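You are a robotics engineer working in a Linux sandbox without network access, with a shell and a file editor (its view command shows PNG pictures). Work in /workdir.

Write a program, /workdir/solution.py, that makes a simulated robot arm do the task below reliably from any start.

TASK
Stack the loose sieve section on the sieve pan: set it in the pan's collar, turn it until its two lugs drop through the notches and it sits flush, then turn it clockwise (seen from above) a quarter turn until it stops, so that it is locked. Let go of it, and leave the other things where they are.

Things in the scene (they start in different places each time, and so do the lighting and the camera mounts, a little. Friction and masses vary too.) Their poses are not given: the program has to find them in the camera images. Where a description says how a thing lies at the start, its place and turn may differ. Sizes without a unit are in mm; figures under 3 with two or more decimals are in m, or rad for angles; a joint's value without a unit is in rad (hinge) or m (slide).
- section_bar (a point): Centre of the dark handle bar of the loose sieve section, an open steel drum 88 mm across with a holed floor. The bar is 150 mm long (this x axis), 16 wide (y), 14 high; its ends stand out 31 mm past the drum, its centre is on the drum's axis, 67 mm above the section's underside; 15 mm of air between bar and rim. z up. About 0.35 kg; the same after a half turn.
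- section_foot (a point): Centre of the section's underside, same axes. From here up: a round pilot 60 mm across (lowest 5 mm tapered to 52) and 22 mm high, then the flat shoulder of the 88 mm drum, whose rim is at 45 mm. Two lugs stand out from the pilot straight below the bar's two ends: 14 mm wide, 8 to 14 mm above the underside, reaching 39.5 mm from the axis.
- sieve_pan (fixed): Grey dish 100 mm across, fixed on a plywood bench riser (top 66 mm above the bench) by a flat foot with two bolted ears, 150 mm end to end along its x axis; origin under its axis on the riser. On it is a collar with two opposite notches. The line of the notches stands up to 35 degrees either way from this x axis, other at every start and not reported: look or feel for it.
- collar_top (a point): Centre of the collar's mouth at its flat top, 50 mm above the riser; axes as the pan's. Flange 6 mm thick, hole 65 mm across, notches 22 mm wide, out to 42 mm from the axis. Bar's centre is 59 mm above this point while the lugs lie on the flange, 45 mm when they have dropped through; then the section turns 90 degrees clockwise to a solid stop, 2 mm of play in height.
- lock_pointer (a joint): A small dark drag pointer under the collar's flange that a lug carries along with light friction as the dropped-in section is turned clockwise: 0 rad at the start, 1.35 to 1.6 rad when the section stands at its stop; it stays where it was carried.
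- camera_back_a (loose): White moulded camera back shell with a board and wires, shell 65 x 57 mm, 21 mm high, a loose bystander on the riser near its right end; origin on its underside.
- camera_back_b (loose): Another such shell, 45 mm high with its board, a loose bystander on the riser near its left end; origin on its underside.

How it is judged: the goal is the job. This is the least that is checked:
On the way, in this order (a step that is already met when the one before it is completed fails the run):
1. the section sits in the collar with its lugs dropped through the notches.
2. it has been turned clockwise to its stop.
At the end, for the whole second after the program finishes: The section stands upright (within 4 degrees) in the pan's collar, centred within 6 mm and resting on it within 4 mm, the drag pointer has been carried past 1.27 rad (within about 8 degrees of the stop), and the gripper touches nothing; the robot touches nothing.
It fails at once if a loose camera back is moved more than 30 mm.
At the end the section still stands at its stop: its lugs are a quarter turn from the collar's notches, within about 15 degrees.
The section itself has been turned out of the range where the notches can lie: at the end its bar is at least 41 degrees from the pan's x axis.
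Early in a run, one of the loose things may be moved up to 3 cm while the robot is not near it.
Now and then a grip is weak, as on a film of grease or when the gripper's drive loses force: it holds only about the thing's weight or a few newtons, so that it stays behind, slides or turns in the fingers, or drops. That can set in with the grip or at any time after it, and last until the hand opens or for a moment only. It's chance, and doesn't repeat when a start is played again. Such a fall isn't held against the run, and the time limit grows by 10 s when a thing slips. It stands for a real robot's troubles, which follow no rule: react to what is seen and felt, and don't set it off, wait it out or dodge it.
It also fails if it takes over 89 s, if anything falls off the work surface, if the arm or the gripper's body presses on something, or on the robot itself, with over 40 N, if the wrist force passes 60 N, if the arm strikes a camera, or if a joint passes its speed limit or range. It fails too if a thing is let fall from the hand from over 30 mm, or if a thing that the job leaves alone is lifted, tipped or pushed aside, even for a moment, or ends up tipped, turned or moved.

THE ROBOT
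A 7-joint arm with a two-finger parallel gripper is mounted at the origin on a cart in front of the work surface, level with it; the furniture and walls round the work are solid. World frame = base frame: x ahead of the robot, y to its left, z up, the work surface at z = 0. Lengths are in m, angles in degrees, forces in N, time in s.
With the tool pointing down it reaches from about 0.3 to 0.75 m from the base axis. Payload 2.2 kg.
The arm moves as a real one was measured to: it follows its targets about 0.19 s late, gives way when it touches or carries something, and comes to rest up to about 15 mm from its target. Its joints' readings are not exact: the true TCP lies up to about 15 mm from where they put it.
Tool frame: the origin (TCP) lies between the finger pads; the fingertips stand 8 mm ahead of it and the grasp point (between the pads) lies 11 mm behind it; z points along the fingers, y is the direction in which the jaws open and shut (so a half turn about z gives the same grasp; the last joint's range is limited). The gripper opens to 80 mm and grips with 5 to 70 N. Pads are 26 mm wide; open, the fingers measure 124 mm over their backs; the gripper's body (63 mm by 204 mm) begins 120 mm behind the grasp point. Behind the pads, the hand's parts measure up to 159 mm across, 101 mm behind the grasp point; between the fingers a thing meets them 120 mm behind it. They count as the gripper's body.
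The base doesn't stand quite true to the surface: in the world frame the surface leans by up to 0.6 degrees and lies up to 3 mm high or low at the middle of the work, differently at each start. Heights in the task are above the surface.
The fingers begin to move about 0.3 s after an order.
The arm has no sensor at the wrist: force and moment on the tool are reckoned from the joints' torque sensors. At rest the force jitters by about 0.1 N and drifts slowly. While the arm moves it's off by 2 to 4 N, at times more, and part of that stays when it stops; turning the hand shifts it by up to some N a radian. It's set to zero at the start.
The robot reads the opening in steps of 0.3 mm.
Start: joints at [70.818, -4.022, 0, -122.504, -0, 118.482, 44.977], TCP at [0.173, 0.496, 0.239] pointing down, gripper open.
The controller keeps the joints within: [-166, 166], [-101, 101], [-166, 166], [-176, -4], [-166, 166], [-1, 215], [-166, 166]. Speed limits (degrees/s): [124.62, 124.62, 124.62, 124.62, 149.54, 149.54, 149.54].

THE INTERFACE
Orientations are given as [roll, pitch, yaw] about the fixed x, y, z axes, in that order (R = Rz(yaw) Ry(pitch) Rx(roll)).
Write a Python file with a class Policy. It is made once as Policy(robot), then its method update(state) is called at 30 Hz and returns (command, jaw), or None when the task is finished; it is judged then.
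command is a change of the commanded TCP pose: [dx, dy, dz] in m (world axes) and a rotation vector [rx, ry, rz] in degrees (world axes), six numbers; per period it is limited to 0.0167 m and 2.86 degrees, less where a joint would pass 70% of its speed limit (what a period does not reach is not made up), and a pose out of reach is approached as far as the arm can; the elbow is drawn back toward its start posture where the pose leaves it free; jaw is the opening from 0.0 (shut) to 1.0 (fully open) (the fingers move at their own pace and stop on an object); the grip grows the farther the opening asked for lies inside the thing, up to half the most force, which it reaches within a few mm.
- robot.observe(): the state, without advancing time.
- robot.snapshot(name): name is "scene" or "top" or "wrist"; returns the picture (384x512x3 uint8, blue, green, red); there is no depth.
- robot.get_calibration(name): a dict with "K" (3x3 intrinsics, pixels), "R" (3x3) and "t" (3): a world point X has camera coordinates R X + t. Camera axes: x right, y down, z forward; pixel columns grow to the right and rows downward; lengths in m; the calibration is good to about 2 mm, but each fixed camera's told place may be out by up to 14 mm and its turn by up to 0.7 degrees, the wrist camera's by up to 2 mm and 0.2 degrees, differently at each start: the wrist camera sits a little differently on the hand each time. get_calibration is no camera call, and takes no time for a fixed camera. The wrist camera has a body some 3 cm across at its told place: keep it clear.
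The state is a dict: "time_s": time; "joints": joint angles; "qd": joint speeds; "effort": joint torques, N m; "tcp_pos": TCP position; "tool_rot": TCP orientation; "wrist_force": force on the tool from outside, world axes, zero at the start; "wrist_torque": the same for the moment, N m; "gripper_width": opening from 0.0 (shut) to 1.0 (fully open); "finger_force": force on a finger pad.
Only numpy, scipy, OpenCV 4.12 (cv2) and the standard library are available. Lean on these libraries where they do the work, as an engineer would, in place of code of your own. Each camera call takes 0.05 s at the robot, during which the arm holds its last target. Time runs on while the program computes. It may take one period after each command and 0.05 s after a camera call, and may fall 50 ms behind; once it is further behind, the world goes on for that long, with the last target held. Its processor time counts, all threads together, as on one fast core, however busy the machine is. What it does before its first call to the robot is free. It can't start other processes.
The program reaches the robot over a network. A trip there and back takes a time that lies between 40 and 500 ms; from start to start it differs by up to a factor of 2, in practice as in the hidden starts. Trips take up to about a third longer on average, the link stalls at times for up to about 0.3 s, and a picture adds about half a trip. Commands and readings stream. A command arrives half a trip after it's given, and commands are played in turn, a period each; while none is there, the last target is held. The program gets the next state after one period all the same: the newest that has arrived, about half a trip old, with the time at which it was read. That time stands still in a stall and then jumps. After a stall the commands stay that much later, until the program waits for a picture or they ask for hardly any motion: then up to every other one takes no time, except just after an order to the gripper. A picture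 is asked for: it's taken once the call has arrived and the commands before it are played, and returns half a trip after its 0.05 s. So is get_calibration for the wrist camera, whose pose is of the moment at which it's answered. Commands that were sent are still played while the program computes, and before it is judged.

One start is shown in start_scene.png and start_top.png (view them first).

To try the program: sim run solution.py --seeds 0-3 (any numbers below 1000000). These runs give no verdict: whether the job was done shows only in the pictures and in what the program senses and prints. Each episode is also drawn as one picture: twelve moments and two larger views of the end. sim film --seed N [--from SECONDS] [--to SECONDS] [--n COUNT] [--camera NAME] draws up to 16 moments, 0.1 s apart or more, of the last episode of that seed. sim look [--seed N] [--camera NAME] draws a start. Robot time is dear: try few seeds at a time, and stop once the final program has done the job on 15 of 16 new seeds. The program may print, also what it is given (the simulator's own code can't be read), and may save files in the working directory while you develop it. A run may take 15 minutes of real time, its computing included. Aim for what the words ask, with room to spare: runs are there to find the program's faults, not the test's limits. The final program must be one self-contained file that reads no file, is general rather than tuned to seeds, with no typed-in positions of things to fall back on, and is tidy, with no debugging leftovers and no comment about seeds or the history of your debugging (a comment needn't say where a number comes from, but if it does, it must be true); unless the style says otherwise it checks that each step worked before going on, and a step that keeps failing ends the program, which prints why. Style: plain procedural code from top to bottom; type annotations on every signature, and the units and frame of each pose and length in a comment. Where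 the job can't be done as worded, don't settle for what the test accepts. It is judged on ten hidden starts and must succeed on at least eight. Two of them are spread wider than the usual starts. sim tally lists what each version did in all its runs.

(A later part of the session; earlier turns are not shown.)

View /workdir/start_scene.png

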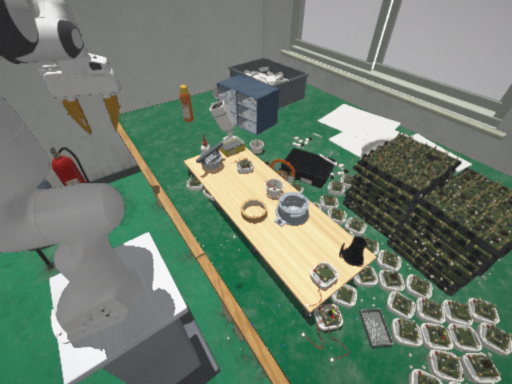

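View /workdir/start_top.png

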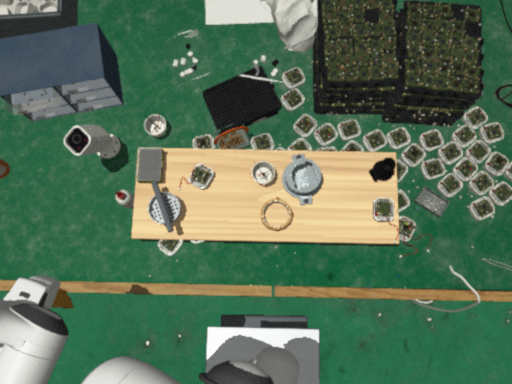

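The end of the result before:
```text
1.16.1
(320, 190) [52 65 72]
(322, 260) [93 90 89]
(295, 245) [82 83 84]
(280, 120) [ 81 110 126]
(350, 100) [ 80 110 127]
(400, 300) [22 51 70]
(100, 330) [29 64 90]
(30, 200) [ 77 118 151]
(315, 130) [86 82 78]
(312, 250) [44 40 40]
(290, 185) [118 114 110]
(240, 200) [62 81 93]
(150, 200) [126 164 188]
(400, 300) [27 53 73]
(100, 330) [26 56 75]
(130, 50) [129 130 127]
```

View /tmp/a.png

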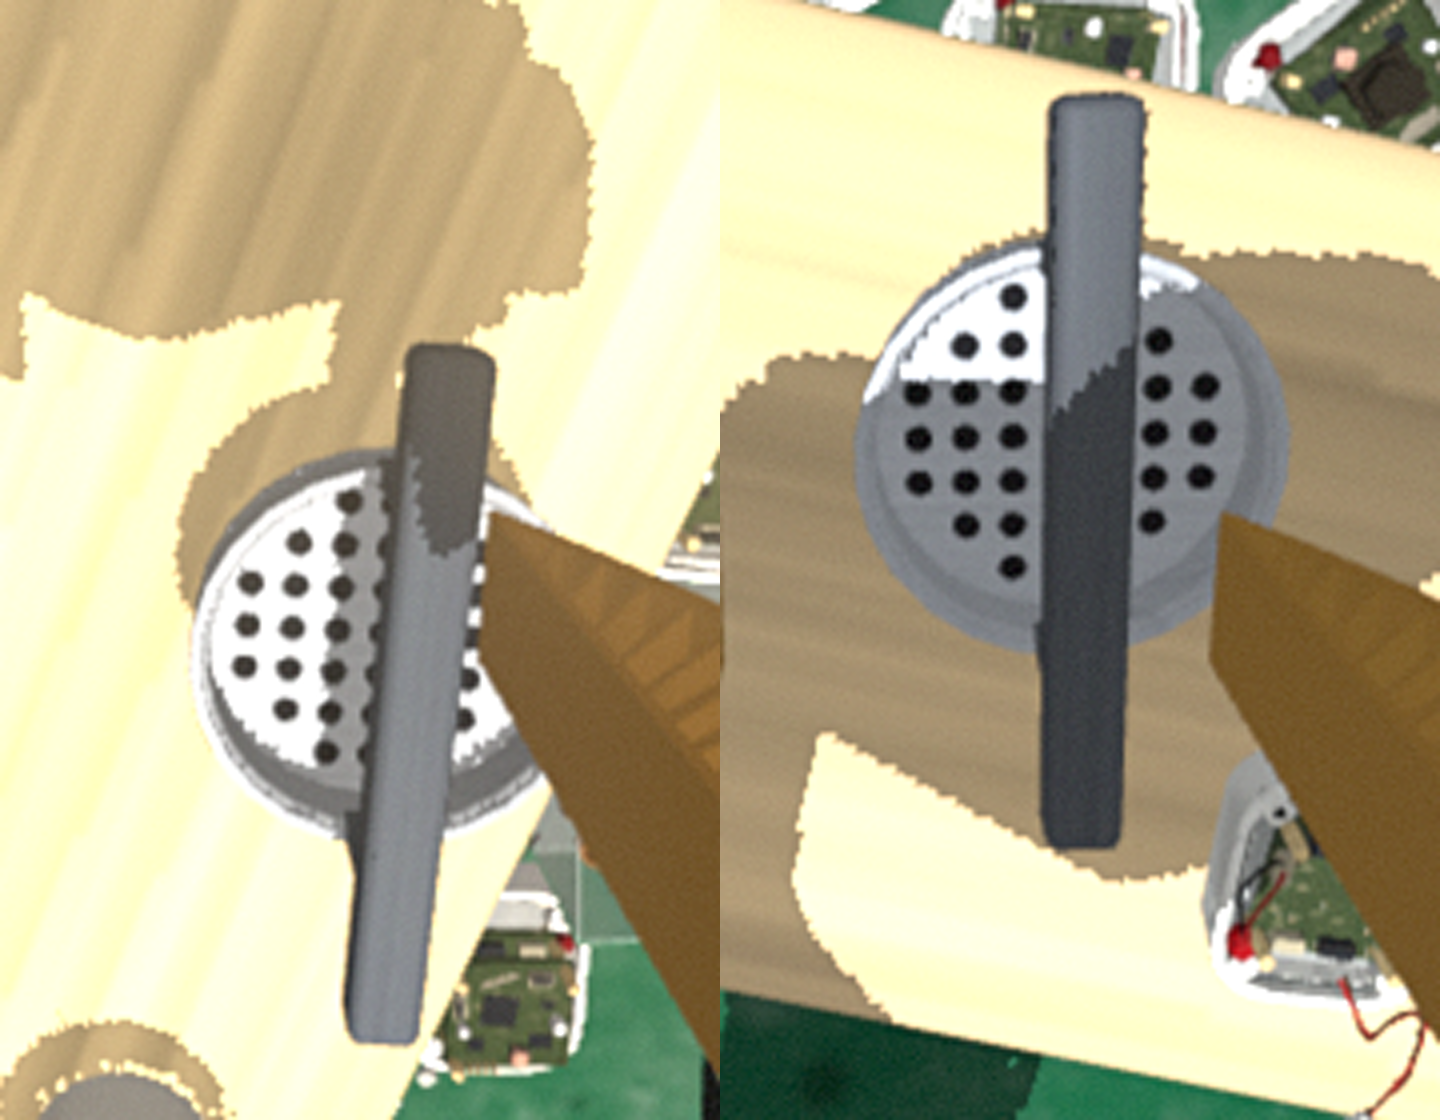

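```bash
cd /workdir; cat > dev/vis.py <<'E'
from collections.abc import Generator
from dataclasses import dataclass, field
from itertools import product
from typing import Any

import cv2
import numpy as np
from scipy.spatial.transform import Rotation

# Lengths are in m and angles in degrees. A pose is a 4x4 matrix, in the world frame unless
# its comment names another. The section's frame has its origin at the bar's centre and x along
# the bar; the pan's has its origin at the centre of the collar's top and x along the ears.
RISER_TOP = 0.066  # world z
COLLAR_HEIGHT = 0.050  # collar's top above the riser
BAR_HEIGHT = 0.067  # bar's centre above the section's underside
BAR_ON_FLANGE = 0.059  # bar's centre above the collar's top, lugs lying on the flange
BAR_SEATED = 0.045  # the same, lugs dropped through
BAR_WIDTH = 0.016
HOLE_RADIUS = 0.0325
NOTCH_RADIUS = 0.042
NOTCH_WIDTH = 0.022
NOTCH_RANGE = 35.0  # notch line either way from the pan's x axis

CELL = 0.0025  # side of a cell of a plan view
KERNEL_X, KERNEL_Y = np.mgrid[-32:33, -32:33] * CELL  # world offsets from a cell
KERNEL_R = np.hypot(KERNEL_X, KERNEL_Y)


# ---------------------------------------------------------------- geometry

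def make_pose(position: Any, yaw: float = 0.0, roll: float = 0.0, pitch: float = 0.0) -> np.ndarray:
    """Pose from a position (m) and fixed-axis angles (degrees)."""
    pose = np.eye(4)
    pose[:3, :3] = Rotation.from_euler("xyz", [roll, pitch, yaw], degrees=True).as_matrix()
    pose[:3, 3] = position
    return pose


def shifted(pose: np.ndarray, step: np.ndarray) -> np.ndarray:
    """The pose moved by step[:3] (m) and turned about its origin by step[3:] (rotation vector,
    degrees), both along world axes."""
    out = pose.copy()
    out[:3, 3] += step[:3]
    out[:3, :3] = Rotation.from_rotvec(step[3:], degrees=True).as_matrix() @ pose[:3, :3]
    return out


def step_between(start: np.ndarray, end: np.ndarray) -> np.ndarray:
    """The step (m, degrees, world axes) that shifts one pose into another."""
    turn = Rotation.from_matrix(end[:3, :3] @ start[:3, :3].T).as_rotvec(degrees=True)
    return np.r_[end[:3, 3] - start[:3, 3], turn]


def yaw_of(pose: np.ndarray) -> float:
    """Heading of the pose's x axis, degrees from world x."""
    return float(np.degrees(np.arctan2(pose[1, 0], pose[0, 0])))


def tilt_of(pose: np.ndarray) -> float:
    """Angle of the pose's z axis from world z, degrees."""
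    return float(np.degrees(np.arccos(np.clip(pose[2, 2], -1, 1))))


def wrap(angle: float, period: float = 180.0) -> float:
    """The angle (degrees) brought within half a period of zero."""
    return (angle + period / 2) % period - period / 2


def cylinder(radius: float, low: float, high: float) -> np.ndarray:
    """Vertices of a cylinder about z (m, the thing's frame)."""
    turns = np.radians(np.arange(0, 360, 6))
    return np.array([(radius * np.cos(a), radius * np.sin(a), z) for a in turns for z in (low, high)])


def box(half_x: float, half_y: float, low: float, high: float, rounding: float = 0.0) -> np.ndarray:
    """Vertices of a box with rounded edges, centred on the z axis (m, the thing's frame)."""
    half = np.array([half_x, half_y, (high - low) / 2]) - rounding
    rays = np.array(list(product((0.0, 1.0), repeat=3))[1:])
    corner = half + rounding * rays / np.linalg.norm(rays, axis=1, keepdims=True)
    signs = np.array(list(product((-1, 1), repeat=3)))
    return np.unique((signs[:, None] * corner).reshape(-1, 3), axis=0) + [0, 0, (high + low) / 2]


# A shape is a list of convex parts, each with a flag: is it dark and in front of the others?
Shape = list[tuple[np.ndarray, bool]]
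SECTION: Shape = [(box(0.075, 0.008, -0.007, 0.007, 0.003), True),
                  (cylinder(0.044, -0.045, -0.022), False),
                  (cylinder(0.029, -0.066, -0.045), False)]
PAN: Shape = [(cylinder(0.050, -0.046, 0.0), False),
              (cylinder(0.0575, -0.050, -0.046), False),
              (box(0.075, 0.016, -0.050, -0.046), False)]


# ---------------------------------------------------------------- vision

@dataclass
class View:
    """A picture as maps, with the camera that took it."""
    matrix: np.ndarray  # 3x4, world point (m) to pixel
    light: np.ndarray  # log brightness
    tint: np.ndarray  # lack of blue: about 0 on grey, 0.35 on wood, in shadow as in light
    green: np.ndarray  # excess of green over red
    finger: np.ndarray  # 1 on and next to the orange fingers


def make_view(picture: np.ndarray, intrinsics: np.ndarray, world_to_camera: np.ndarray) -> View:
    """Maps of a BGR picture; world_to_camera is 3x4 or 4x4 (m)."""
    blue, green, red = cv2.split(picture.astype(np.float32))
    level = np.maximum(np.maximum(blue, green), red) + 10
    tint = (np.maximum(red, green) - blue) / level
    finger = cv2.morphologyEx(((red - blue) / level > 0.5).astype(np.uint8), cv2.MORPH_OPEN, np.ones((5, 5)))
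    finger = cv2.dilate(finger, np.ones((5, 5))).astype(np.float32)
    return View(intrinsics @ world_to_camera[:3], np.log(level), tint, (green - red) / level, finger)


def project(view: View, pose: np.ndarray, points: np.ndarray) -> np.ndarray:
    """Pixels of points given in the frame `pose` (m)."""
    matrix = view.matrix @ pose
    pixels = points @ matrix[:, :3].T + matrix[:, 3]
    return pixels[..., :2] / pixels[..., 2:]


def sample(image: np.ndarray, pixels: np.ndarray, outside: float = 0.0) -> np.ndarray:
    """The map's values at a 2-D array of pixels."""
    return cv2.remap(image, pixels.astype(np.float32), None, cv2.INTER_LINEAR, borderValue=outside)


def plan_view(view: View, centre: np.ndarray, reach: tuple[float, float]) -> tuple[np.ndarray, ...]:
    """World points (m) of a level grid that spans `reach` in x and y either way from `centre`,
    and how bright, how grey and how wooden each looks."""
    x, y = np.mgrid[-reach[0]:reach[0]:CELL, -reach[1]:reach[1]:CELL]
    points = np.dstack([x, y, np.zeros_like(x)]) + centre
    pixels = project(view, np.eye(4), points)
    light, tint, green = (sample(m, pixels, 1.0) for m in (view.light, view.tint, view.green))
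    grey = np.clip((0.24 - tint) / 0.1, 0, 1) * np.clip((0.25 - green) / 0.1, 0, 1) * np.clip((light - 3.4) / 0.3, 0, 1)
    wood = np.clip((tint - 0.1) / 0.08, 0, 1) * (green < 0.1)
    return points, light, grey, wood


def mean_over(image: np.ndarray, region: np.ndarray) -> np.ndarray:
    """For each cell of a plan view, the mean over a kernel region round it."""
    padded = np.pad(image, len(region) // 2, mode="edge")
    return cv2.matchTemplate(padded, (region / region.sum()).astype(np.float32), cv2.TM_CCORR)


def peaks(score: np.ndarray, count: int) -> list[tuple[int, int]]:
    """The best cells of a score map that lie at least 40 mm apart, best first."""
    apart = 2 * round(0.04 / CELL) + 1
    cells = np.argwhere(score == cv2.dilate(score, np.ones((apart, apart))))
    return [tuple(cell) for cell in cells[np.argsort(-score[tuple(cells.T)])[:count]]]


def spot_sections(view: View, centre: np.ndarray, reach: tuple[float, float]) -> list[np.ndarray]:
    """Rough poses, best first, of what looks like a dark bar across a grey disc."""
    points, light, grey, wood = plan_view(view, centre, reach)
    disc = mean_over(grey, KERNEL_R < 0.036)
    yaws = np.arange(0, 180, 7.5)
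    scores = []
    for yaw in np.radians(yaws):
        along = KERNEL_X * np.cos(yaw) + KERNEL_Y * np.sin(yaw)
        across = KERNEL_Y * np.cos(yaw) - KERNEL_X * np.sin(yaw)
        bar, left, right = ((abs(along) < 0.072) & (abs(across - side) < 0.006) for side in (0, 0.019, -0.019))
        contrast = np.minimum(mean_over(light, left), mean_over(light, right)) - mean_over(light, bar)
        ends = np.minimum(mean_over(grey, bar & (along > 0.05)), mean_over(grey, bar & (along < -0.05)))
        scores.append(disc + 0.5 * ends + 2 * np.minimum(contrast, 0.6))
    best = np.argmax(scores, axis=0)
    return [make_pose(points[cell], yaws[best[cell]]) for cell in peaks(np.max(scores, axis=0), 3)]


def spot_pans(view: View, centre: np.ndarray, reach: tuple[float, float]) -> list[np.ndarray]:
    """Rough poses, best first, of what looks like an evenly grey disc on wood. The search plane
    through `centre` lies half way up the pan."""
    points, _, grey, wood = plan_view(view, centre, reach)
    score = mean_over(grey, KERNEL_R < 0.050) + 0.7 * mean_over(wood, (KERNEL_R > 0.056) & (KERNEL_R < 0.070))
    return [make_pose(points[cell] + [0, 0, COLLAR_HEIGHT / 2]) for cell in peaks(score, 3)]


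def outline(view: View, shape: Shape, pose: np.ndarray) -> tuple[np.ndarray, np.ndarray, np.ndarray]:
    """Points (m, the thing's frame) along the shape's outline as the camera would see it, their
    outward normals in the picture, and whether each belongs to a dark part."""
    hulls = []
    for vertices, _ in shape:
        pixels = project(view, pose, vertices)
        order = cv2.convexHull(pixels.astype(np.float32), returnPoints=False)[:, 0]
        sides = np.roll(pixels[order], -1, axis=0) - pixels[order]
        lengths = np.linalg.norm(sides, axis=1) + 1e-9
        hulls.append((vertices[order], pixels[order], sides[:, ::-1] * [1, -1] / lengths[:, None], lengths))
    found = []
    for index, (corners, _, normals, lengths) in enumerate(hulls):
        ends = np.r_[0, np.cumsum(lengths)]
        at = np.arange(0, ends[-1], max(2.5, ends[-1] / 400))
        side = np.searchsorted(ends, at, side="right") - 1
        share = ((at - ends[side]) / lengths[side])[:, None]
        points = corners[side] * (1 - share) + np.roll(corners, -1, axis=0)[side] * share
        pixels, dark = project(view, pose, points), shape[index][1]
        seen = sample(view.finger, pixels[None], 1.0)[0] == 0
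        for other, (_, rim, rim_normals, _) in enumerate(hulls):
            if other != index and not dark:
                seen &= (pixels @ rim_normals.T - (rim * rim_normals).sum(axis=1)).max(axis=1) > 1.0
        found.append((points[seen], normals[side][seen], np.full(seen.sum(), dark)))
    return tuple(np.concatenate(column) for column in zip(*found))


def find_edges(view: View, pixels: np.ndarray, normals: np.ndarray, dark: np.ndarray,
               reach: float) -> tuple[np.ndarray, np.ndarray]:
    """How far (pixels) along each normal the picture changes from the thing to its background,
    and how clearly, from 0 to 1."""
    offsets = np.arange(-reach - 1, reach + 1.01, 0.5)
    line = pixels[:, None] + normals[:, None] * offsets[:, None]
    profile = np.minimum(sample(view.tint, line), 0.35) + 0.4 * dark[:, None] * sample(view.light, line)
    rise = (profile[:, 4:] - profile[:, :-4]) * (sample(view.finger, line, 1.0)[:, 2:-2] == 0)
    offsets = offsets[2:-2]
    best = np.argmax(rise * np.exp(-0.5 * (offsets / reach) ** 2), axis=1)
    near = np.maximum(rise, 0) ** 2 * (abs(offsets - offsets[best, None]) <= 1) + 1e-12
    clarity = np.clip((rise[np.arange(len(best)), best] - 0.04) / 0.08, 0, 1)
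    return near @ offsets / near.sum(axis=1), clarity


def fit_shape(view: View, shape: Shape, pose: np.ndarray, may_tilt: bool = False,
              reaches: tuple[float, ...] = (12, 9, 6, 4, 3, 2, 2)) -> tuple[np.ndarray, float]:
    """The pose refined until the shape's outline lies on the picture's edges, searched within
    each of `reaches` (pixels) in turn, and the share of the outline that then does."""
    units = np.diag([0.001, 0.001, 0.001, 0.5, 0.5, 0.5])[[0, 1, 2, 3, 4, 5] if may_tilt else [0, 1, 2, 5]]
    match = 0.0
    for reach in reaches:
        points, normals, dark = outline(view, shape, pose)
        if len(points) < 40:
            return pose, 0.0
        pixels = project(view, pose, points)
        gaps, clarity = find_edges(view, pixels, normals, dark, reach)
        slopes = np.array([((project(view, shifted(pose, unit), points) - pixels) * normals).sum(axis=1)
                           for unit in units]).T
        amounts = np.zeros(len(units))
        for _ in range(4):
            weighted = slopes.T * clarity / (1 + ((gaps - slopes @ amounts) / (0.3 * reach)) ** 2)
            amounts = np.linalg.solve(weighted @ slopes + 0.02 * reach * np.eye(len(units)), weighted @ gaps)
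        pose = shifted(pose, amounts @ units)
        match = float(np.mean(clarity * (abs(gaps - slopes @ amounts) < 1.0)))
    return pose, match


def fit_pan(view: View, guess: np.ndarray) -> tuple[np.ndarray, float]:
    """The pan's pose in a wrist picture, searched round a guess, and how well it matches."""
    rough = spot_pans(view, guess[:3, 3] - [0, 0, COLLAR_HEIGHT / 2], (0.11, 0.11))[0]
    rough, _ = fit_shape(view, PAN[:2], rough)
    turned = [fit_shape(view, PAN, make_pose(rough[:3, 3], yaw), reaches=(3,)) for yaw in range(-90, 90, 5)]
    return fit_shape(view, PAN, max(turned, key=lambda fit: fit[1])[0], reaches=(6, 4, 3, 2, 2))


def notch_evidence(view: View, pan: np.ndarray, turns: np.ndarray) -> np.ndarray:
    """For each turn of the notch line (degrees from the pan's x axis), how much of the two
    notches' edges shows in the picture."""
    half = NOTCH_WIDTH / 2
    sides = [(x, y * half, 0, y) for x in np.linspace(0.033, 0.039, 7) for y in (-1, 1)]
    ends = [(np.sqrt(NOTCH_RADIUS ** 2 - y ** 2), y, 1, 0) for y in np.linspace(-0.009, 0.009, 10)]
    mouth = [(np.sqrt(HOLE_RADIUS ** 2 - y ** 2), y, 1, 0) for y in np.linspace(-0.008, 0.008, 8)]
    votes = np.tile(np.r_[np.ones(len(sides)), np.full(len(ends), 0.7), np.full(len(mouth), -0.7)], 2)
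    edges = np.array(sides + ends + mouth)
    edges = np.r_[edges, -edges]
    spin = np.exp(1j * np.radians(turns))[:, None]
    places, normals = (edges[:, 0] + 1j * edges[:, 1]) * spin, (edges[:, 2] + 1j * edges[:, 3]) * spin
    light = cv2.GaussianBlur(view.light, (0, 0), 0.7)
    values = []
    for offset in (-0.001, 0.001):
        at = places + offset * normals
        values.append(sample(light, project(view, pan, np.dstack([at.real, at.imag, np.zeros(at.shape)]))))
    return np.tanh(abs(values[1] - values[0]) / 0.08) @ votes / votes.clip(0).sum()
E
cat > /tmp/t.py <<'E'
import pickle,glob,sys,time
sys.path.insert(0,'dev')
from vis import *
np.set_printoptions(precision=4,suppress=True,linewidth=200)
def mk(im,c): return make_view(im,c['K'],np.c_[c['R'],c['t']])
def draw(im,v,shape,pose,s=2):
    p,n,d=outline(v,shape,pose); px=project(v,pose,p); c=project(v,pose,np.zeros(3)).astype(int)
    im=cv2.resize(im,None,fx=s,fy=s,interpolation=cv2.INTER_CUBIC)
    for q in px: cv2.circle(im,((q+.5)*s-.5).round().astype(int),0,(0,0,255))
    return cv2.getRectSubPix(im,(400,400),(float(c[0]*s),float(c[1]*s)))
if __name__=='__main__':
  out=[]
  for f in sorted(glob.glob('data/p1_*')):
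    log,pics=pickle.load(open(f,'rb'))
    v=mk(*pics[0][1:3]); t=time.time()
    S=spot_sections(v,np.array([.53,0,.136]),(.22,.46)); P=spot_pans(v,np.array([.53,0,.091]),(.22,.46)); print(time.time()-t)
    for n,im,c,st in pics[1:]:
        v=mk(im,c); t=time.time()
        if n=='pan':
            p,m=fit_pan(v,P[0]); T=np.arange(-40,41.); e=notch_evidence(v,p,T); e2=e[abs(T-T[e.argmax()])>8].max()
            print(p[:3,3],round(yaw_of(p),1),round(m,2),T[e.argmax()]+yaw_of(p),e.max(),e2,time.time()-t); out.append(draw(im,v,PAN,p))
        else:
            s=spot_sections(v,S[0][:3,3],(.12,.12))[0]; p,m=fit_shape(v,SECTION,s); p2,m2=fit_shape(v,SECTION,p,True)
            print(s[:3,3],p[:3,3],round(yaw_of(p),1),round(m,2),p2[:3,3],p2[:2,2]*57,round(m2,2),time.time()-t); out.append(draw(im,v,SECTION,p))
  cv2.imwrite('/tmp/a.png',np.vstack([np.hstack(out[i:i+4]) for i in range(0,16,4)]))
E
python3 /tmp/t.py
```

View /tmp/a.png

```text
1.631166696548462
[ 0.5372 -0.1829  0.12  ] 16.2 0.9 4.2325091775704315 0.6598532605578104 0.37608928617555654 0.0975346565246582
[ 0.5368 -0.1804  0.1204] 16.0 0.86 4.008478651117549 0.7580326821521989 0.34532441231796324 0.11336088180541992
[ 0.5365 -0.1797  0.121 ] 16.3 0.88 5.330856252130101 0.8261123810007814 0.30817250106705435 0.12021327018737793
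[ 0.6265 -0.0425  0.0699] -43.4 0.21 -16.37189227421826 0.6548441128716582 0.39170586733934687 0.10799622535705566
[0.6025 0.1275 0.136 ] [0.6056 0.1257 0.1384] 106.0 0.74 [0.6048 0.1268 0.1402] [-1.8443  0.5326] 0.79 0.1263132095336914
[0.6    0.1325 0.136 ] [0.6042 0.1273 0.1385] 106.2 0.68 [0.6036 0.1284 0.1392] [-1.4837  0.9891] 0.73 0.12477922439575195
[0.6025 0.13   0.136 ] [0.6041 0.1277 0.1386] 106.2 0.68 [0.6028 0.1288 0.1417] [-2.3217 -0.0742] 0.74 0.1257927417755127
[0.4775 0.27   0.136 ] [0.4619 0.2795 0.135 ] 156.8 0.16 [0.4593 0.279  0.1416] [ -1.8404 -11.3912] 0.24 0.12523651123046875
0.22337770462036133
[ 0.7044 -0.0619  0.1375] 69.7 0.19 29.71745443588044 0.3798304720892615 0.18333333333333335 0.10708951950073242
[ 0.4515 -0.0573  0.0814] -80.3 0.35 -106.32014283051969 0.25499879115460705 0.23750089591194407 0.10361886024475098
[ 0.4531 -0.0827  0.0453] -74.6 0.44 -58.61642341381905 0.31588688428635664 0.27210903703235084 0.11018204689025879
[ 0.5664 -0.0775  0.12  ] -63.6 0.19 -88.62580362972457 0.35356954680312247 0.20770020260852537 0.10064339637756348
[ 0.585  -0.2075  0.136 ] [ 0.5867 -0.2056  0.142 ] 13.0 0.84 [ 0.5864 -0.2051  0.1449] [-2.5897  1.5937] 0.92 0.1235513687133789
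[ 0.59  -0.205  0.136] [ 0.5862 -0.204   0.1404] 13.2 0.81 [ 0.5861 -0.2033  0.1435] [-2.0159  1.7915] 0.88 0.13068532943725586
[ 0.59   -0.2025  0.136 ] [ 0.5863 -0.2041  0.1409] 13.3 0.75 [ 0.5861 -0.2035  0.1437] [-1.9537  1.623 ] 0.85 0.12340831756591797
[ 0.7   -0.185  0.136] [ 0.6991 -0.1842  0.1393] 7.2 0.21 [ 0.6898 -0.1845  0.1469] [-10.4679  -4.372 ] 0.22 0.12658452987670898
```

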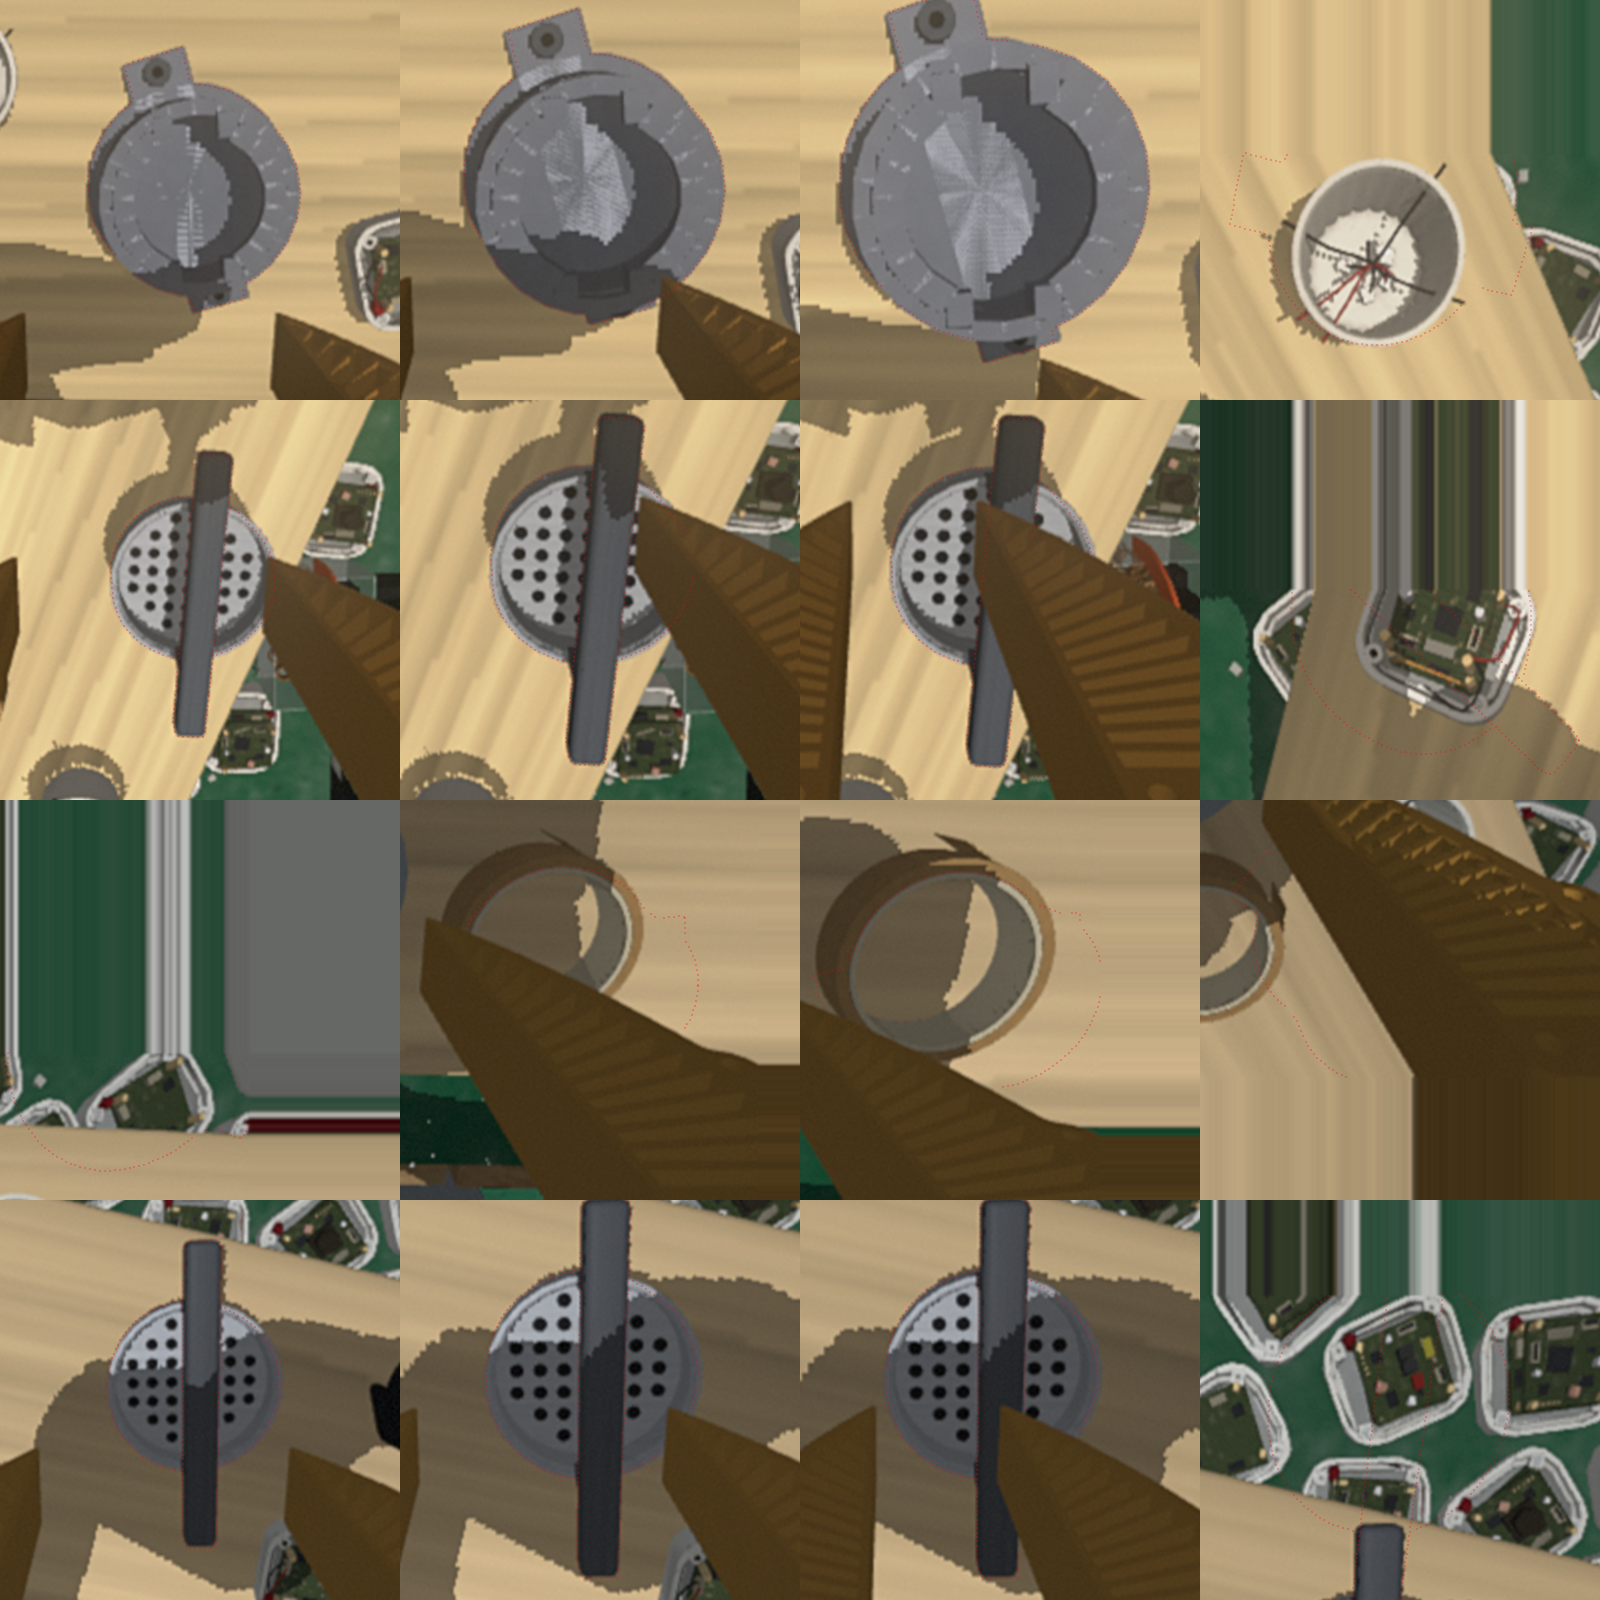

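```bash
cd /workdir; python3 - <<'E'
s=open('dev/vis.py').read()
a=s.index('def make_view'); b=s.index('def project')
s=s[:a]+'''def make_view(picture: np.ndarray, matrix: np.ndarray) -> View:
    """Maps of a BGR picture taken by the camera `matrix`."""
    blue, green, red = cv2.split(picture.astype(np.float32))
    level = np.maximum(np.maximum(blue, green), red) + 10
    return View(matrix, np.log(level), (np.maximum(red, green) - blue) / level, (green - red) / level,
                np.zeros_like(level))


def mask_fingers(view: View, tool: np.ndarray, opening: float) -> None:
    """Mark where the fingers, `opening` (m) apart, hide the scene from the wrist camera."""
    for side in (-1, 1):
        corners = (FINGER + [0, opening / 2, 0]) * [1, side, 1]
        hull = cv2.convexHull(project(view, tool, corners).round().astype(np.int32))
        cv2.fillConvexPoly(view.finger, hull, 1.0)


'''+s[b:]
s=s.replace("1 on and next to the orange fingers","1 where the fingers hide the scene")
s=s.replace('''

# ---------------------------------------------------------------- vision''','''# Corners (m, tool frame) of a generous hull of the finger on the +y side, jaws shut.
FINGER = np.array([(x, y, z) for z, back in ((0.010, 0.005), (-0.050, 0.028), (-0.112, 0.044))
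                   for x in (-0.016, 0.016) for y in (-0.003, back)])


# ---------------------------------------------------------------- vision''')
s=s.replace('''    rough = spot_pans(view, guess[:3, 3] - [0, 0, COLLAR_HEIGHT / 2], (0.11, 0.11))[0]
    rough, _ = fit_shape(view, PAN[:2], rough)
''','''    spots = spot_pans(view, guess[:3, 3] - [0, 0, COLLAR_HEIGHT / 2], (0.09, 0.09))
    rough, _ = max((fit_shape(view, PAN[:2], spot) for spot in spots), key=lambda fit: fit[1])
''')
open('dev/vis.py','w').write(s)
t=open('/tmp/t.py').read()
t=t.replace("def mk(im,c): return make_view(im,c['K'],np.c_[c['R'],c['t']])","""def mk(im,c,st=None):
    v=make_view(im,c['K']@np.c_[c['R'],c['t']])
    if st: mask_fingers(v,make_pose(st['tcp_pos'],*st['tool_rot'][[2,0,1]]),st['gripper_width']*.08)
    return v""").replace("v=mk(im,c); t","v=mk(im,c,st); ms.append(np.where((cv2.morphologyEx(v.finger,cv2.MORPH_GRADIENT,np.ones((2,2)))>0)[...,None],np.uint8(255),im)); t").replace("  out=[]","  out=[];ms=[]")
t=t.replace("print(time.time()-t)\n","print(time.time()-t); P=[p for p in P if np.linalg.norm((p-S[0])[:2,3])>.07]\n")
t+="  cv2.imwrite('/tmp/b.png',np.vstack([np.hstack(ms[5:8]),np.hstack(ms[13:16])]))\n"
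open('/tmp/t.py','w').write(t)
E
python3 /tmp/t.py
```

View /tmp/b.png

```text
1.059323787689209
[ 0.5372 -0.1829  0.12  ] 16.2 0.9 4.237953072337167 0.6594995512688046 0.3763568659235413 0.11002421379089355
[ 0.5368 -0.1804  0.1204] 15.5 0.93 4.508954212258656 0.7662383898338747 0.3483286070193918 0.11546158790588379
[ 0.5365 -0.1797  0.121 ] 16.3 0.87 5.25652051029569 0.8262146660880673 0.3115824595814393 0.11498761177062988
[ 0.5371 -0.1831  0.1202] 16.0 0.88 5.024236366550362 0.8795420601941825 0.38235418007132554 0.11091446876525879
[0.6025 0.1275 0.136 ] [0.6057 0.1256 0.1382] 106.0 0.82 [0.6048 0.1268 0.14  ] [-1.8014  0.6527] 0.85 0.10927319526672363
[0.6    0.1325 0.136 ] [0.6043 0.1271 0.138 ] 106.2 0.77 [0.6038 0.1283 0.1383] [-1.332   1.5887] 0.8 0.10456442832946777
[0.6025 0.13   0.136 ] [0.6042 0.1276 0.1385] 106.3 0.81 [0.6035 0.1286 0.1398] [-1.4994  0.8211] 0.83 0.10435724258422852
[0.4775 0.27   0.136 ] [0.4619 0.2795 0.135 ] 156.8 0.16 [0.4593 0.279  0.1416] [ -1.8404 -11.3912] 0.24 0.11108160018920898
0.18038058280944824
[0.5313 0.109  0.1264] -19.7 0.84 3.2798642501295667 0.823507689697934 0.5034481853008315 0.08647942543029785
[0.5297 0.1107 0.1253] -19.6 0.86 5.4189512977412555 0.9283317553533598 0.5088172093843154 0.08934283256530762
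[0.529  0.1116 0.1261] -19.3 0.82 4.743562931343433 0.647443900966928 0.2509192934248685 0.09816145896911621
[0.531  0.1095 0.1254] -21.9 0.92 4.109703363070551 0.7226167237535784 0.4527262970938214 0.08747029304504395
[ 0.585  -0.2075  0.136 ] [ 0.5867 -0.2056  0.142 ] 13.0 0.84 [ 0.5864 -0.2051  0.1449] [-2.5897  1.5937] 0.92 0.10336875915527344
[ 0.59  -0.205  0.136] [ 0.5862 -0.204   0.1402] 13.2 0.85 [ 0.5861 -0.2033  0.1438] [-2.0845  1.9084] 0.87 0.1049034595489502
[ 0.59   -0.2025  0.136 ] [ 0.5863 -0.2041  0.1411] 13.4 0.77 [ 0.5861 -0.2035  0.144 ] [-1.9433  1.5271] 0.86 0.10352969169616699
[ 0.7   -0.185  0.136] [ 0.699  -0.1842  0.1394] 7.2 0.21 [ 0.6931 -0.1803  0.1445] [-4.1205  4.6977] 0.3 0.10542917251586914
```

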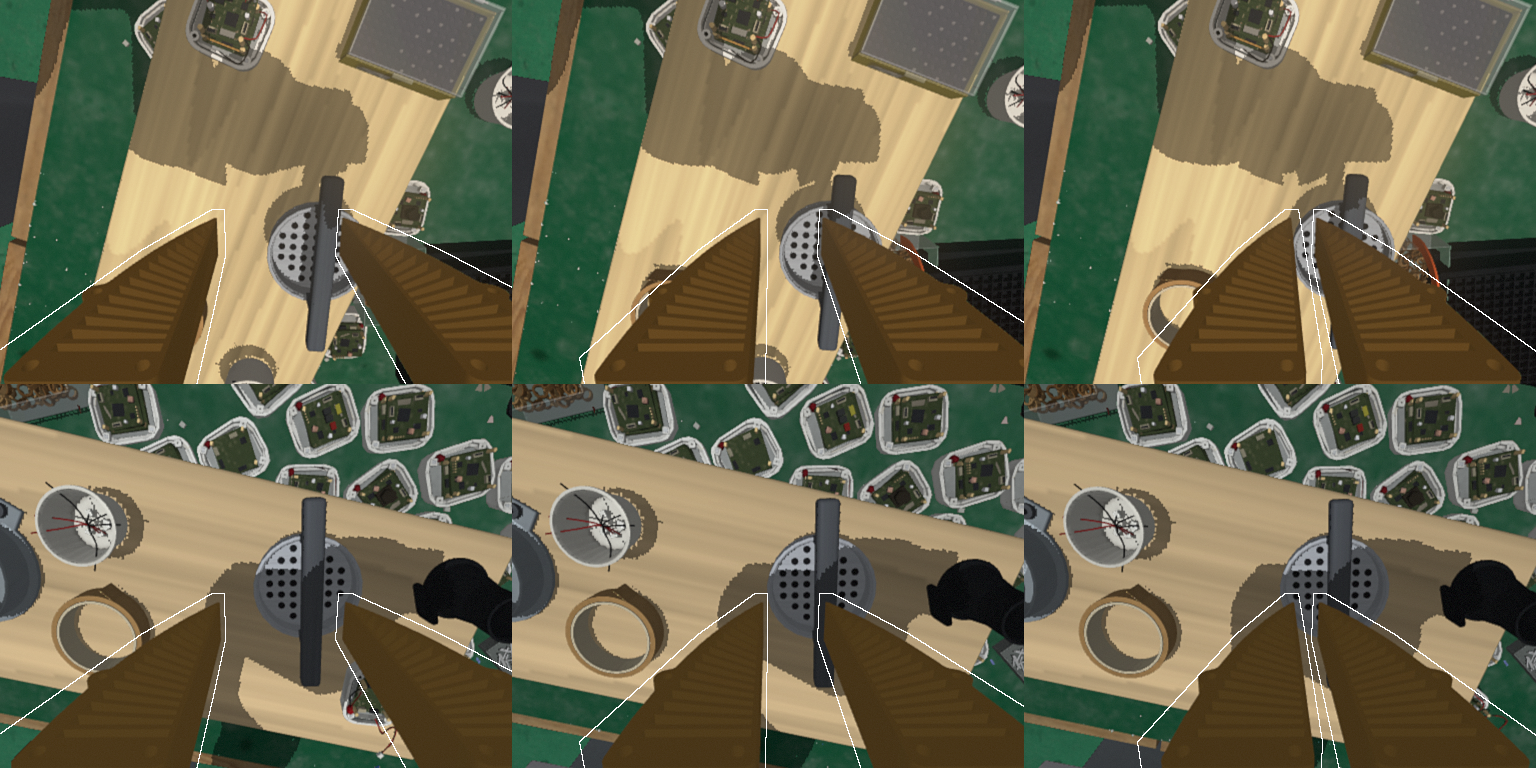

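```bash
cd /workdir; cat > dev/mot.py <<'E'


# ---------------------------------------------------------------- motion

PERIOD = 1 / 30  # s
OPEN = 0.080  # finger openings
NARROW = 0.044  # clears both the bar and the drum's wall
GRIP_DEPTH = 0.017  # TCP below the bar's centre
Steps = Generator[tuple[list[float], float], None, Any]  # commands, one a period


class Setback(Exception):
    """A step did not work."""


@dataclass
class Arm:
    """What the program knows of the robot."""
    robot: Any
    state: dict
    target: np.ndarray  # commanded TCP pose
    lens: np.ndarray  # 3x4, tool-frame point (m) to wrist camera pixel
    lag: float  # s from a command until its effect is read
    opening: float = OPEN  # commanded
    goal: np.ndarray = field(default_factory=lambda: np.eye(4))  # TCP pose last aimed at


def tool_pose(state: dict) -> np.ndarray:
    """TCP pose as the joints read it."""
    roll, pitch, yaw = state["tool_rot"]
    return make_pose(state["tcp_pos"], yaw, roll, pitch)


def pointing_down(position: Any, yaw: float) -> np.ndarray:
    """TCP pose at a world position (m) with the fingers straight down."""
    return make_pose(position, yaw, roll=180)


def raised(pose: np.ndarray, height: float) -> np.ndarray:
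    """The pose moved up by `height` (m)."""
    return make_pose([0, 0, height]) @ pose


def bearing(pose: np.ndarray) -> float:
    """Direction of the pose's origin from the base, degrees from world x."""
    return float(np.degrees(np.arctan2(pose[1, 3], pose[0, 3])))


def wrist_angle(tool: np.ndarray) -> float:
    """Roughly the last joint's angle (degrees) for a TCP pose that points down."""
    return wrap(45 + bearing(tool) - yaw_of(tool), 360)


def command(arm: Arm, step: np.ndarray) -> Steps:
    """Shift the target by `step` (m, degrees, world axes) for one period."""
    arm.target = shifted(arm.target, step)
    yield step.tolist(), arm.opening / OPEN


def pause(arm: Arm, seconds: float) -> Steps:
    """Hold the target."""
    for _ in range(round(seconds / PERIOD)):
        yield from command(arm, np.zeros(6))


def check_held(arm: Arm) -> None:
    """Raise if the fingers have shut past the bar's thickness."""
    if arm.opening == 0 and arm.state["gripper_width"] * OPEN < 0.6 * BAR_WIDTH:
        raise Setback("the section is not between the fingers")


def glide(arm: Arm, goal: np.ndarray, speed: float = 0.30, turn_rate: float = 80.0) -> Steps:
    """Move the TCP to `goal` on a straight line, at a top speed in m/s and degrees/s, turning
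    the way that keeps the last joint in range."""
    start, end = arm.target, shifted(goal, step_between(arm.goal, arm.target))
    spin = wrist_angle(start) - wrist_angle(end) + bearing(end) - bearing(start)
    rest = step_between(shifted(start, np.r_[0, 0, 0, 0, 0, spin]), end)
    length = np.linalg.norm(rest[:3])
    seconds = max(1.5 * length / speed, 1.5 * (abs(spin) + np.linalg.norm(rest[3:])) / turn_rate,
                  np.sqrt(6 * length / 1.0), 0.2)
    arm.goal = goal
    for share in np.linspace(0, 1, round(seconds / PERIOD) + 1)[1:]:
        share = share * share * (3 - 2 * share)
        between = shifted(shifted(start, np.r_[0, 0, 0, 0, 0, spin * share]), rest * share)
        yield from command(arm, step_between(arm.target, between))
        check_held(arm)


def settle(arm: Arm) -> Steps:
    """Wait until the arm has come to rest."""
    yield from pause(arm, arm.lag)
    for _ in range(45):
        if np.abs(arm.state["qd"]).max() < 1.5:
            break
        yield from pause(arm, PERIOD)
    check_held(arm)


def trim(arm: Arm, tolerance: float = 0.0012) -> Steps:
    """Come to rest, then shift the target until the TCP reads within `tolerance` (m) of the goal."""
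    yield from settle(arm)
    for _ in range(3):
        error = step_between(tool_pose(arm.state), arm.goal)
        if np.linalg.norm(error[:3]) < tolerance and np.linalg.norm(error[3:]) < 1.2:
            return
        if np.linalg.norm(error[:3]) > 0.03:
            raise Setback("the arm does not reach its target")
        for _ in range(4):
            yield from command(arm, error / 4)
        yield from settle(arm)


def wrist_view(arm: Arm) -> tuple[View, np.ndarray]:
    """A wrist picture and the TCP pose at which it was taken."""
    picture = arm.robot.snapshot("wrist")
    arm.state = arm.robot.observe()
    tool = tool_pose(arm.state)
    view = make_view(picture, arm.lens @ np.linalg.inv(tool))
    mask_fingers(view, tool, arm.state["gripper_width"] * OPEN)
    return view, tool
E
cat > dev/p2tail.py <<'E'

def job(arm):
    cal=arm.robot.get_calibration('top')
    v=make_view(arm.robot.snapshot('top'),cal['K']@np.c_[cal['R'],cal['t']])
    sec=spot_sections(v,np.array([.53,0,.136]),(.22,.46))[0]
    pan=[p for p in spot_pans(v,np.array([.53,0,.091]),(.22,.46)) if np.linalg.norm((p-sec)[:2,3])>.07][0]
    def over(p,yaw,back,h): return pointing_down(p[:3,3]+[0,0,h],yaw)@make_pose([-back,0,0])
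    yield from glide(arm,over(pan,0,0.02,0.12),0.45); yield from settle(arm)
    v,_=wrist_view(arm); pan,m=fit_pan(v,pan); T=np.arange(-40,41.); notch=yaw_of(pan)+T[notch_evidence(v,pan,T).argmax()]
    say('pan',pan[:3,3],m,notch)
    yaw=45+bearing(pan)-(wrap(45+bearing(pan)-notch+38)-38)
    yield from glide(arm,over(pan,yaw,0.03,0.055)); yield from settle(arm)
    v,_=wrist_view(arm); pan,m=fit_pan(v,pan); notch=yaw_of(pan)+T[notch_evidence(v,pan,T).argmax()]
    say('pan',pan[:3,3],m,notch); yaw+=wrap(notch-yaw)
    q=wrist_angle(pointing_down(pan[:3,3],yaw))
    gy=min((yaw_of(sec),yaw_of(sec)+180),key=lambda y:abs(wrist_angle(pointing_down(sec[:3,3],y))-np.clip(q,-60,60)))
    yield from glide(arm,raised(arm.goal,0.03))
    yield from glide(arm,over(sec,gy,0.01,0.10)); yield from settle(arm)
    v,_=wrist_view(arm); sec,m=max((fit_shape(v,SECTION,s) for s in spot_sections(v,sec[:3,3],(.1,.1))),key=lambda f:f[1]); say('sec',sec[:3,3],yaw_of(sec),m)
    gy+=wrap(yaw_of(sec)-gy); arm.opening=NARROW
    yield from glide(arm,over(sec,gy,0,0.03)); yield from trim(arm,0.002)
    v,_=wrist_view(arm); sec,m=fit_shape(v,SECTION,sec); say('sec',sec[:3,3],yaw_of(sec),m)
    gy+=wrap(yaw_of(sec)-gy); sec=make_pose(sec[:3,3],gy)
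    yield from glide(arm,over(sec,gy,0,-GRIP_DEPTH),0.1); yield from trim(arm,0.002); say('down')
    arm.opening=0; yield from pause(arm,arm.lag+0.8); say('closed')
    def inhand(g):
        v,tool=wrist_view(arm); s,m=fit_shape(v,SECTION,tool@g,reaches=(8,6,4,3,2,2)); s2,m2=fit_shape(v,SECTION,s,True,(4,3,2,2))
        for a,b in ((s,m),(s2,m2)):
            g=np.linalg.inv(tool)@a; say('inhand',g[:3,3]*1000,Rotation.from_matrix(np.diag([1,-1,-1])@g[:3,:3]).as_euler('xyz',degrees=True),b)
        return np.linalg.inv(tool)@s
    g=inhand(np.linalg.inv(tool_pose(arm.state))@sec)
    yield from glide(arm,raised(arm.goal,0.078),0.2); yield from settle(arm); g=inhand(g)
    def at(h,y): return pointing_down(pan[:3,3]+[0,0,h],y)@make_pose(-g[:3,3])
    yield from glide(arm,at(0.067+0.025,yaw)); yield from glide(arm,at(0.067+0.012,yaw));yield from trim(arm); g=inhand(g)
    say('insert'); yield from glide(arm,at(0.045-0.006,yaw),0.03); yield from settle(arm); say('in',((tool_pose(arm.state)@g)-pan)[:3,3]); g=inhand(g)
    yield from glide(arm,at(0.045-0.006,yaw-80),0.03,50)
    yield from glide(arm,at(0.045-0.006,yaw-98),0.03,12); yield from settle(arm); say('turned',wrap(yaw_of(tool_pose(arm.state))-yaw,360)); g=inhand(g)
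    arm.opening=NARROW; yield from pause(arm,1.2)
    yield from glide(arm,raised(arm.goal,0.09),0.2); yield from settle(arm)
    v,_=wrist_view(arm); sec,m=fit_shape(v,SECTION,make_pose(pan[:3,3]+[0,0,.045],yaw-90)); say('end',(sec-pan)[:3,3],wrap(yaw_of(sec)-yaw,360),m)

class Policy:
    def __init__(self, robot):
        before=robot.observe()
        cal=robot.get_calibration('wrist'); st=robot.observe(); tool=tool_pose(st)
        self.arm=Arm(robot,st,tool,cal['K']@np.c_[cal['R'],cal['t']]@tool,0.5,goal=tool)
        print('trip',st['time_s']-before['time_s'])
        self.steps=job(self.arm)
    def update(self,state):
        self.arm.state=state
        return next(self.steps,None)
E
cat > dev/wrap.py <<'E'

import pickle,time,traceback,builtins
np.set_printoptions(precision=4,suppress=True,linewidth=200)
LOG={'rows':[],'pics':[],'say':[]}
def say(*a):
    t=LOG['arm'].state['time_s']; LOG['say'].append((t,a)); builtins.print(round(t,2),*[round(float(x),2) if isinstance(x,(float,np.floating)) else x for x in a])
class Spy:
    def __init__(s,r): s.r=r
    def __getattr__(s,n): return getattr(s.r,n)
    def snapshot(s,n):
        im=s.r.snapshot(n); LOG['pics'].append((n,im,s.r.observe(),s.r.get_calibration(n) if n!='wrist' else None)); return im
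_P=Policy
class Policy(_P):
    def __init__(s,r):
        super().__init__(Spy(r)); LOG['arm']=s.arm
    def update(s,st):
        try: c=super().update(st)
        except Exception: builtins.print(traceback.format_exc()); c=None
        LOG['rows'].append((st,s.arm.target.copy(),s.arm.opening))
        if c is None:
            LOG['lens']=s.arm.lens; del LOG['arm']; n=f'data/r_{time.time_ns()//1000%10**10}.pkl'; pickle.dump(LOG,open(n,'wb')); builtins.print(n)
        return c
E
cat dev/vis.py dev/mot.py dev/p2tail.py dev/wrap.py > dev/p2.py; time sim run dev/p2.py --seeds 0-2
```

```text
seed 0: ran (40.68 s, 0.73 s of it while the program computed)
  peaks (forces smoothed over 0.04 s; joint_speed as a share of its limit): {'wrist_N': 11.07, 'joint_speed': 0.33}
  printed:
    trip 0.0917
    4.77 pan [0.5309 0.1097 0.1263] 0.85 5.13
    7.76 pan [0.5297 0.1108 0.1258] 0.87 4.84
    12.1 sec [ 0.5864 -0.2055  0.1414] 13.03 0.84
    15.1 sec [ 0.5863 -0.2037  0.1399] 13.28 0.68
    18.23 down
    19.53 closed
    19.86 inhand [ -1.2043   1.5494 -17.5355] [0.5675 0.6612 0.7045] 0.6
    19.86 inhand [ -1.9245   0.0536 -18.284 ] [-1.8246 -0.684  -0.7255] 0.83
    21.47 inhand [ -1.1876   1.2576 -17.7161] [0.5664 0.662  0.5725] 0.67
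    21.47 inhand [ -1.8944  -0.03   -18.3848] [-1.6409 -0.745  -0.7067] 0.83
    27.9 inhand [ -1.7511   1.0415 -17.934 ] [0.5633 0.6617 0.2372] 0.53
    27.9 inhand [ -1.8168  -0.1934 -16.8744] [-1.69   -4.3906 -0.7628] 0.64
    27.9 insert
    30.4 in [-0.002  -0.0008  0.0493]
    30.88 inhand [  0.5134   0.8717 -17.7031] [0.5651 0.6623 0.0153] 0.47
    30.88 inhand [  0.4165   0.0998 -17.505 ] [-0.9922 -0.1034 -0.7856] 0.48
    36.11 turned -96.71
    36.43 inhand [ -1.9276   1.3646 -12.5679] [0.5786 0.6542 1.5041] 0.49
    36.43 inhand [ -1.9896   1.1917 -10.944 ] [-2.5898 -3.8781  1.5758] 0.6
    39.19 end [-0.0011  0.0007  0.0437] -93.61 0.7
    data/r_9897749402.pkl
seed 1: ran (42.47 s, 0.38 s of it while the program computed)
  peaks (forces smoothed over 0.04 s; joint_speed as a share of its limit): {'wrist_N': 9.93, 'joint_speed': 0.36}
  printed:
    trip 0.125
    5.53 pan [ 0.5372 -0.1824  0.1199] 0.89 5.24
    8.68 pan [ 0.5364 -0.1805  0.12  ] 0.86 4.87
    13.46 sec [0.605  0.1264 0.1386] 106.06 0.79
    15.98 sec [0.6034 0.1289 0.1395] 105.97 0.8
    19.12 down
    20.42 closed
    20.83 inhand [  2.2854  -0.7985 -17.1645] [ 0.4606 -0.1671  0.9345] 0.76
    20.83 inhand [  2.4062  -1.8574 -16.9824] [-1.5356  0.4582 -0.3275] 0.85
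    22.48 inhand [  2.2882  -0.7835 -17.6294] [ 0.4601 -0.1674  1.0195] 0.81
    22.48 inhand [  2.4453  -1.9023 -17.4367] [-1.5811  0.4324 -0.2996] 0.87
    29.67 inhand [  2.4494  -0.8461 -17.1865] [ 0.4595 -0.1672  0.9474] 0.58
    29.67 inhand [  2.321   -1.7719 -17.1141] [-0.9177 -3.2133  0.3064] 0.57
    29.67 insert
    32.13 in [ 0.0027 -0.0006  0.0508]
    32.55 inhand [  2.3682  -0.7041 -16.9104] [ 0.4592 -0.167   0.9821] 0.5
    32.55 inhand [  2.3132  -1.216  -15.4783] [-1.231  -0.9735  0.3338] 0.48
    37.78 turned -96.87
    38.2 inhand [  2.21    -0.4735 -16.5669] [ 0.4446 -0.1787  2.5667] 0.45
    38.2 inhand [  2.1411  -0.8309 -13.8344] [-1.8153 -2.2164  2.0434] 0.52
    41.05 end [ 0.001  -0.0003  0.0454] -93.75 0.6
    data/r_9904151800.pkl
seed 2: ran (42.4 s, 0.57 s of it while the program computed)
  peaks (forces smoothed over 0.04 s; joint_speed as a share of its limit): {'wrist_N': 8.56, 'joint_speed': 0.55}
  printed:
    trip 0.1
    4.82 pan [0.4975 0.1446 0.1225] 0.85 -23.96
    9.67 pan [0.501  0.1459 0.1188] 0.86 -21.93
    13.93 sec [ 0.5811 -0.1286  0.1392] 85.51 0.84
    16.98 sec [ 0.5806 -0.1258  0.1371] 85.56 0.72
    20.12 down
    21.42 closed
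    21.77 inhand [  2.1463   1.1025 -17.3454] [0.7322 0.0895 1.4452] 0.68
    21.77 inhand [  2.1852  -0.3142 -16.8943] [-2.0276  0.4509 -0.3808] 0.83
    23.33 inhand [  2.1576   1.0881 -17.1201] [0.7315 0.0912 1.3016] 0.69
    23.33 inhand [  2.1997  -0.4071 -16.7078] [-2.1113  0.4304 -0.6349] 0.8
    29.76 inhand [  3.6054   0.8965 -16.7084] [0.7341 0.0932 0.9879] 0.53
    29.76 inhand [  3.5706  -0.2185 -16.5103] [-1.3362 -0.4691 -0.2842] 0.61
    29.76 insert
    32.23 in [-0.0023 -0.0002  0.051 ]
    32.58 inhand [  2.1694   1.0557 -16.476 ] [0.7343 0.0933 1.029 ] 0.5
    32.58 inhand [  2.1241   0.173  -16.1836] [-1.1874  3.011  -0.237 ] 0.59
    37.82 turned -94.98
    38.17 inhand [  2.0268   0.6838 -15.0813] [0.7308 0.0965 1.9209] 0.46
    38.17 inhand [  1.9733   0.2049 -16.0825] [-0.8791  3.5249  1.1385] 0.59
    41.0 end [0.003  0.0141 0.072 ] -90.8 0.42
    data/r_9904362145.pkl
seed 0 drawn, picture: /workdir/pics/film_7_0.png
seed 1 drawn, picture: /workdir/pics/film_7_1.png
seed 2 drawn, picture: /workdir/pics/film_7_2.png
3 run

real	2m4.539s
user	0m0.043s
sys	0m0.021s
```

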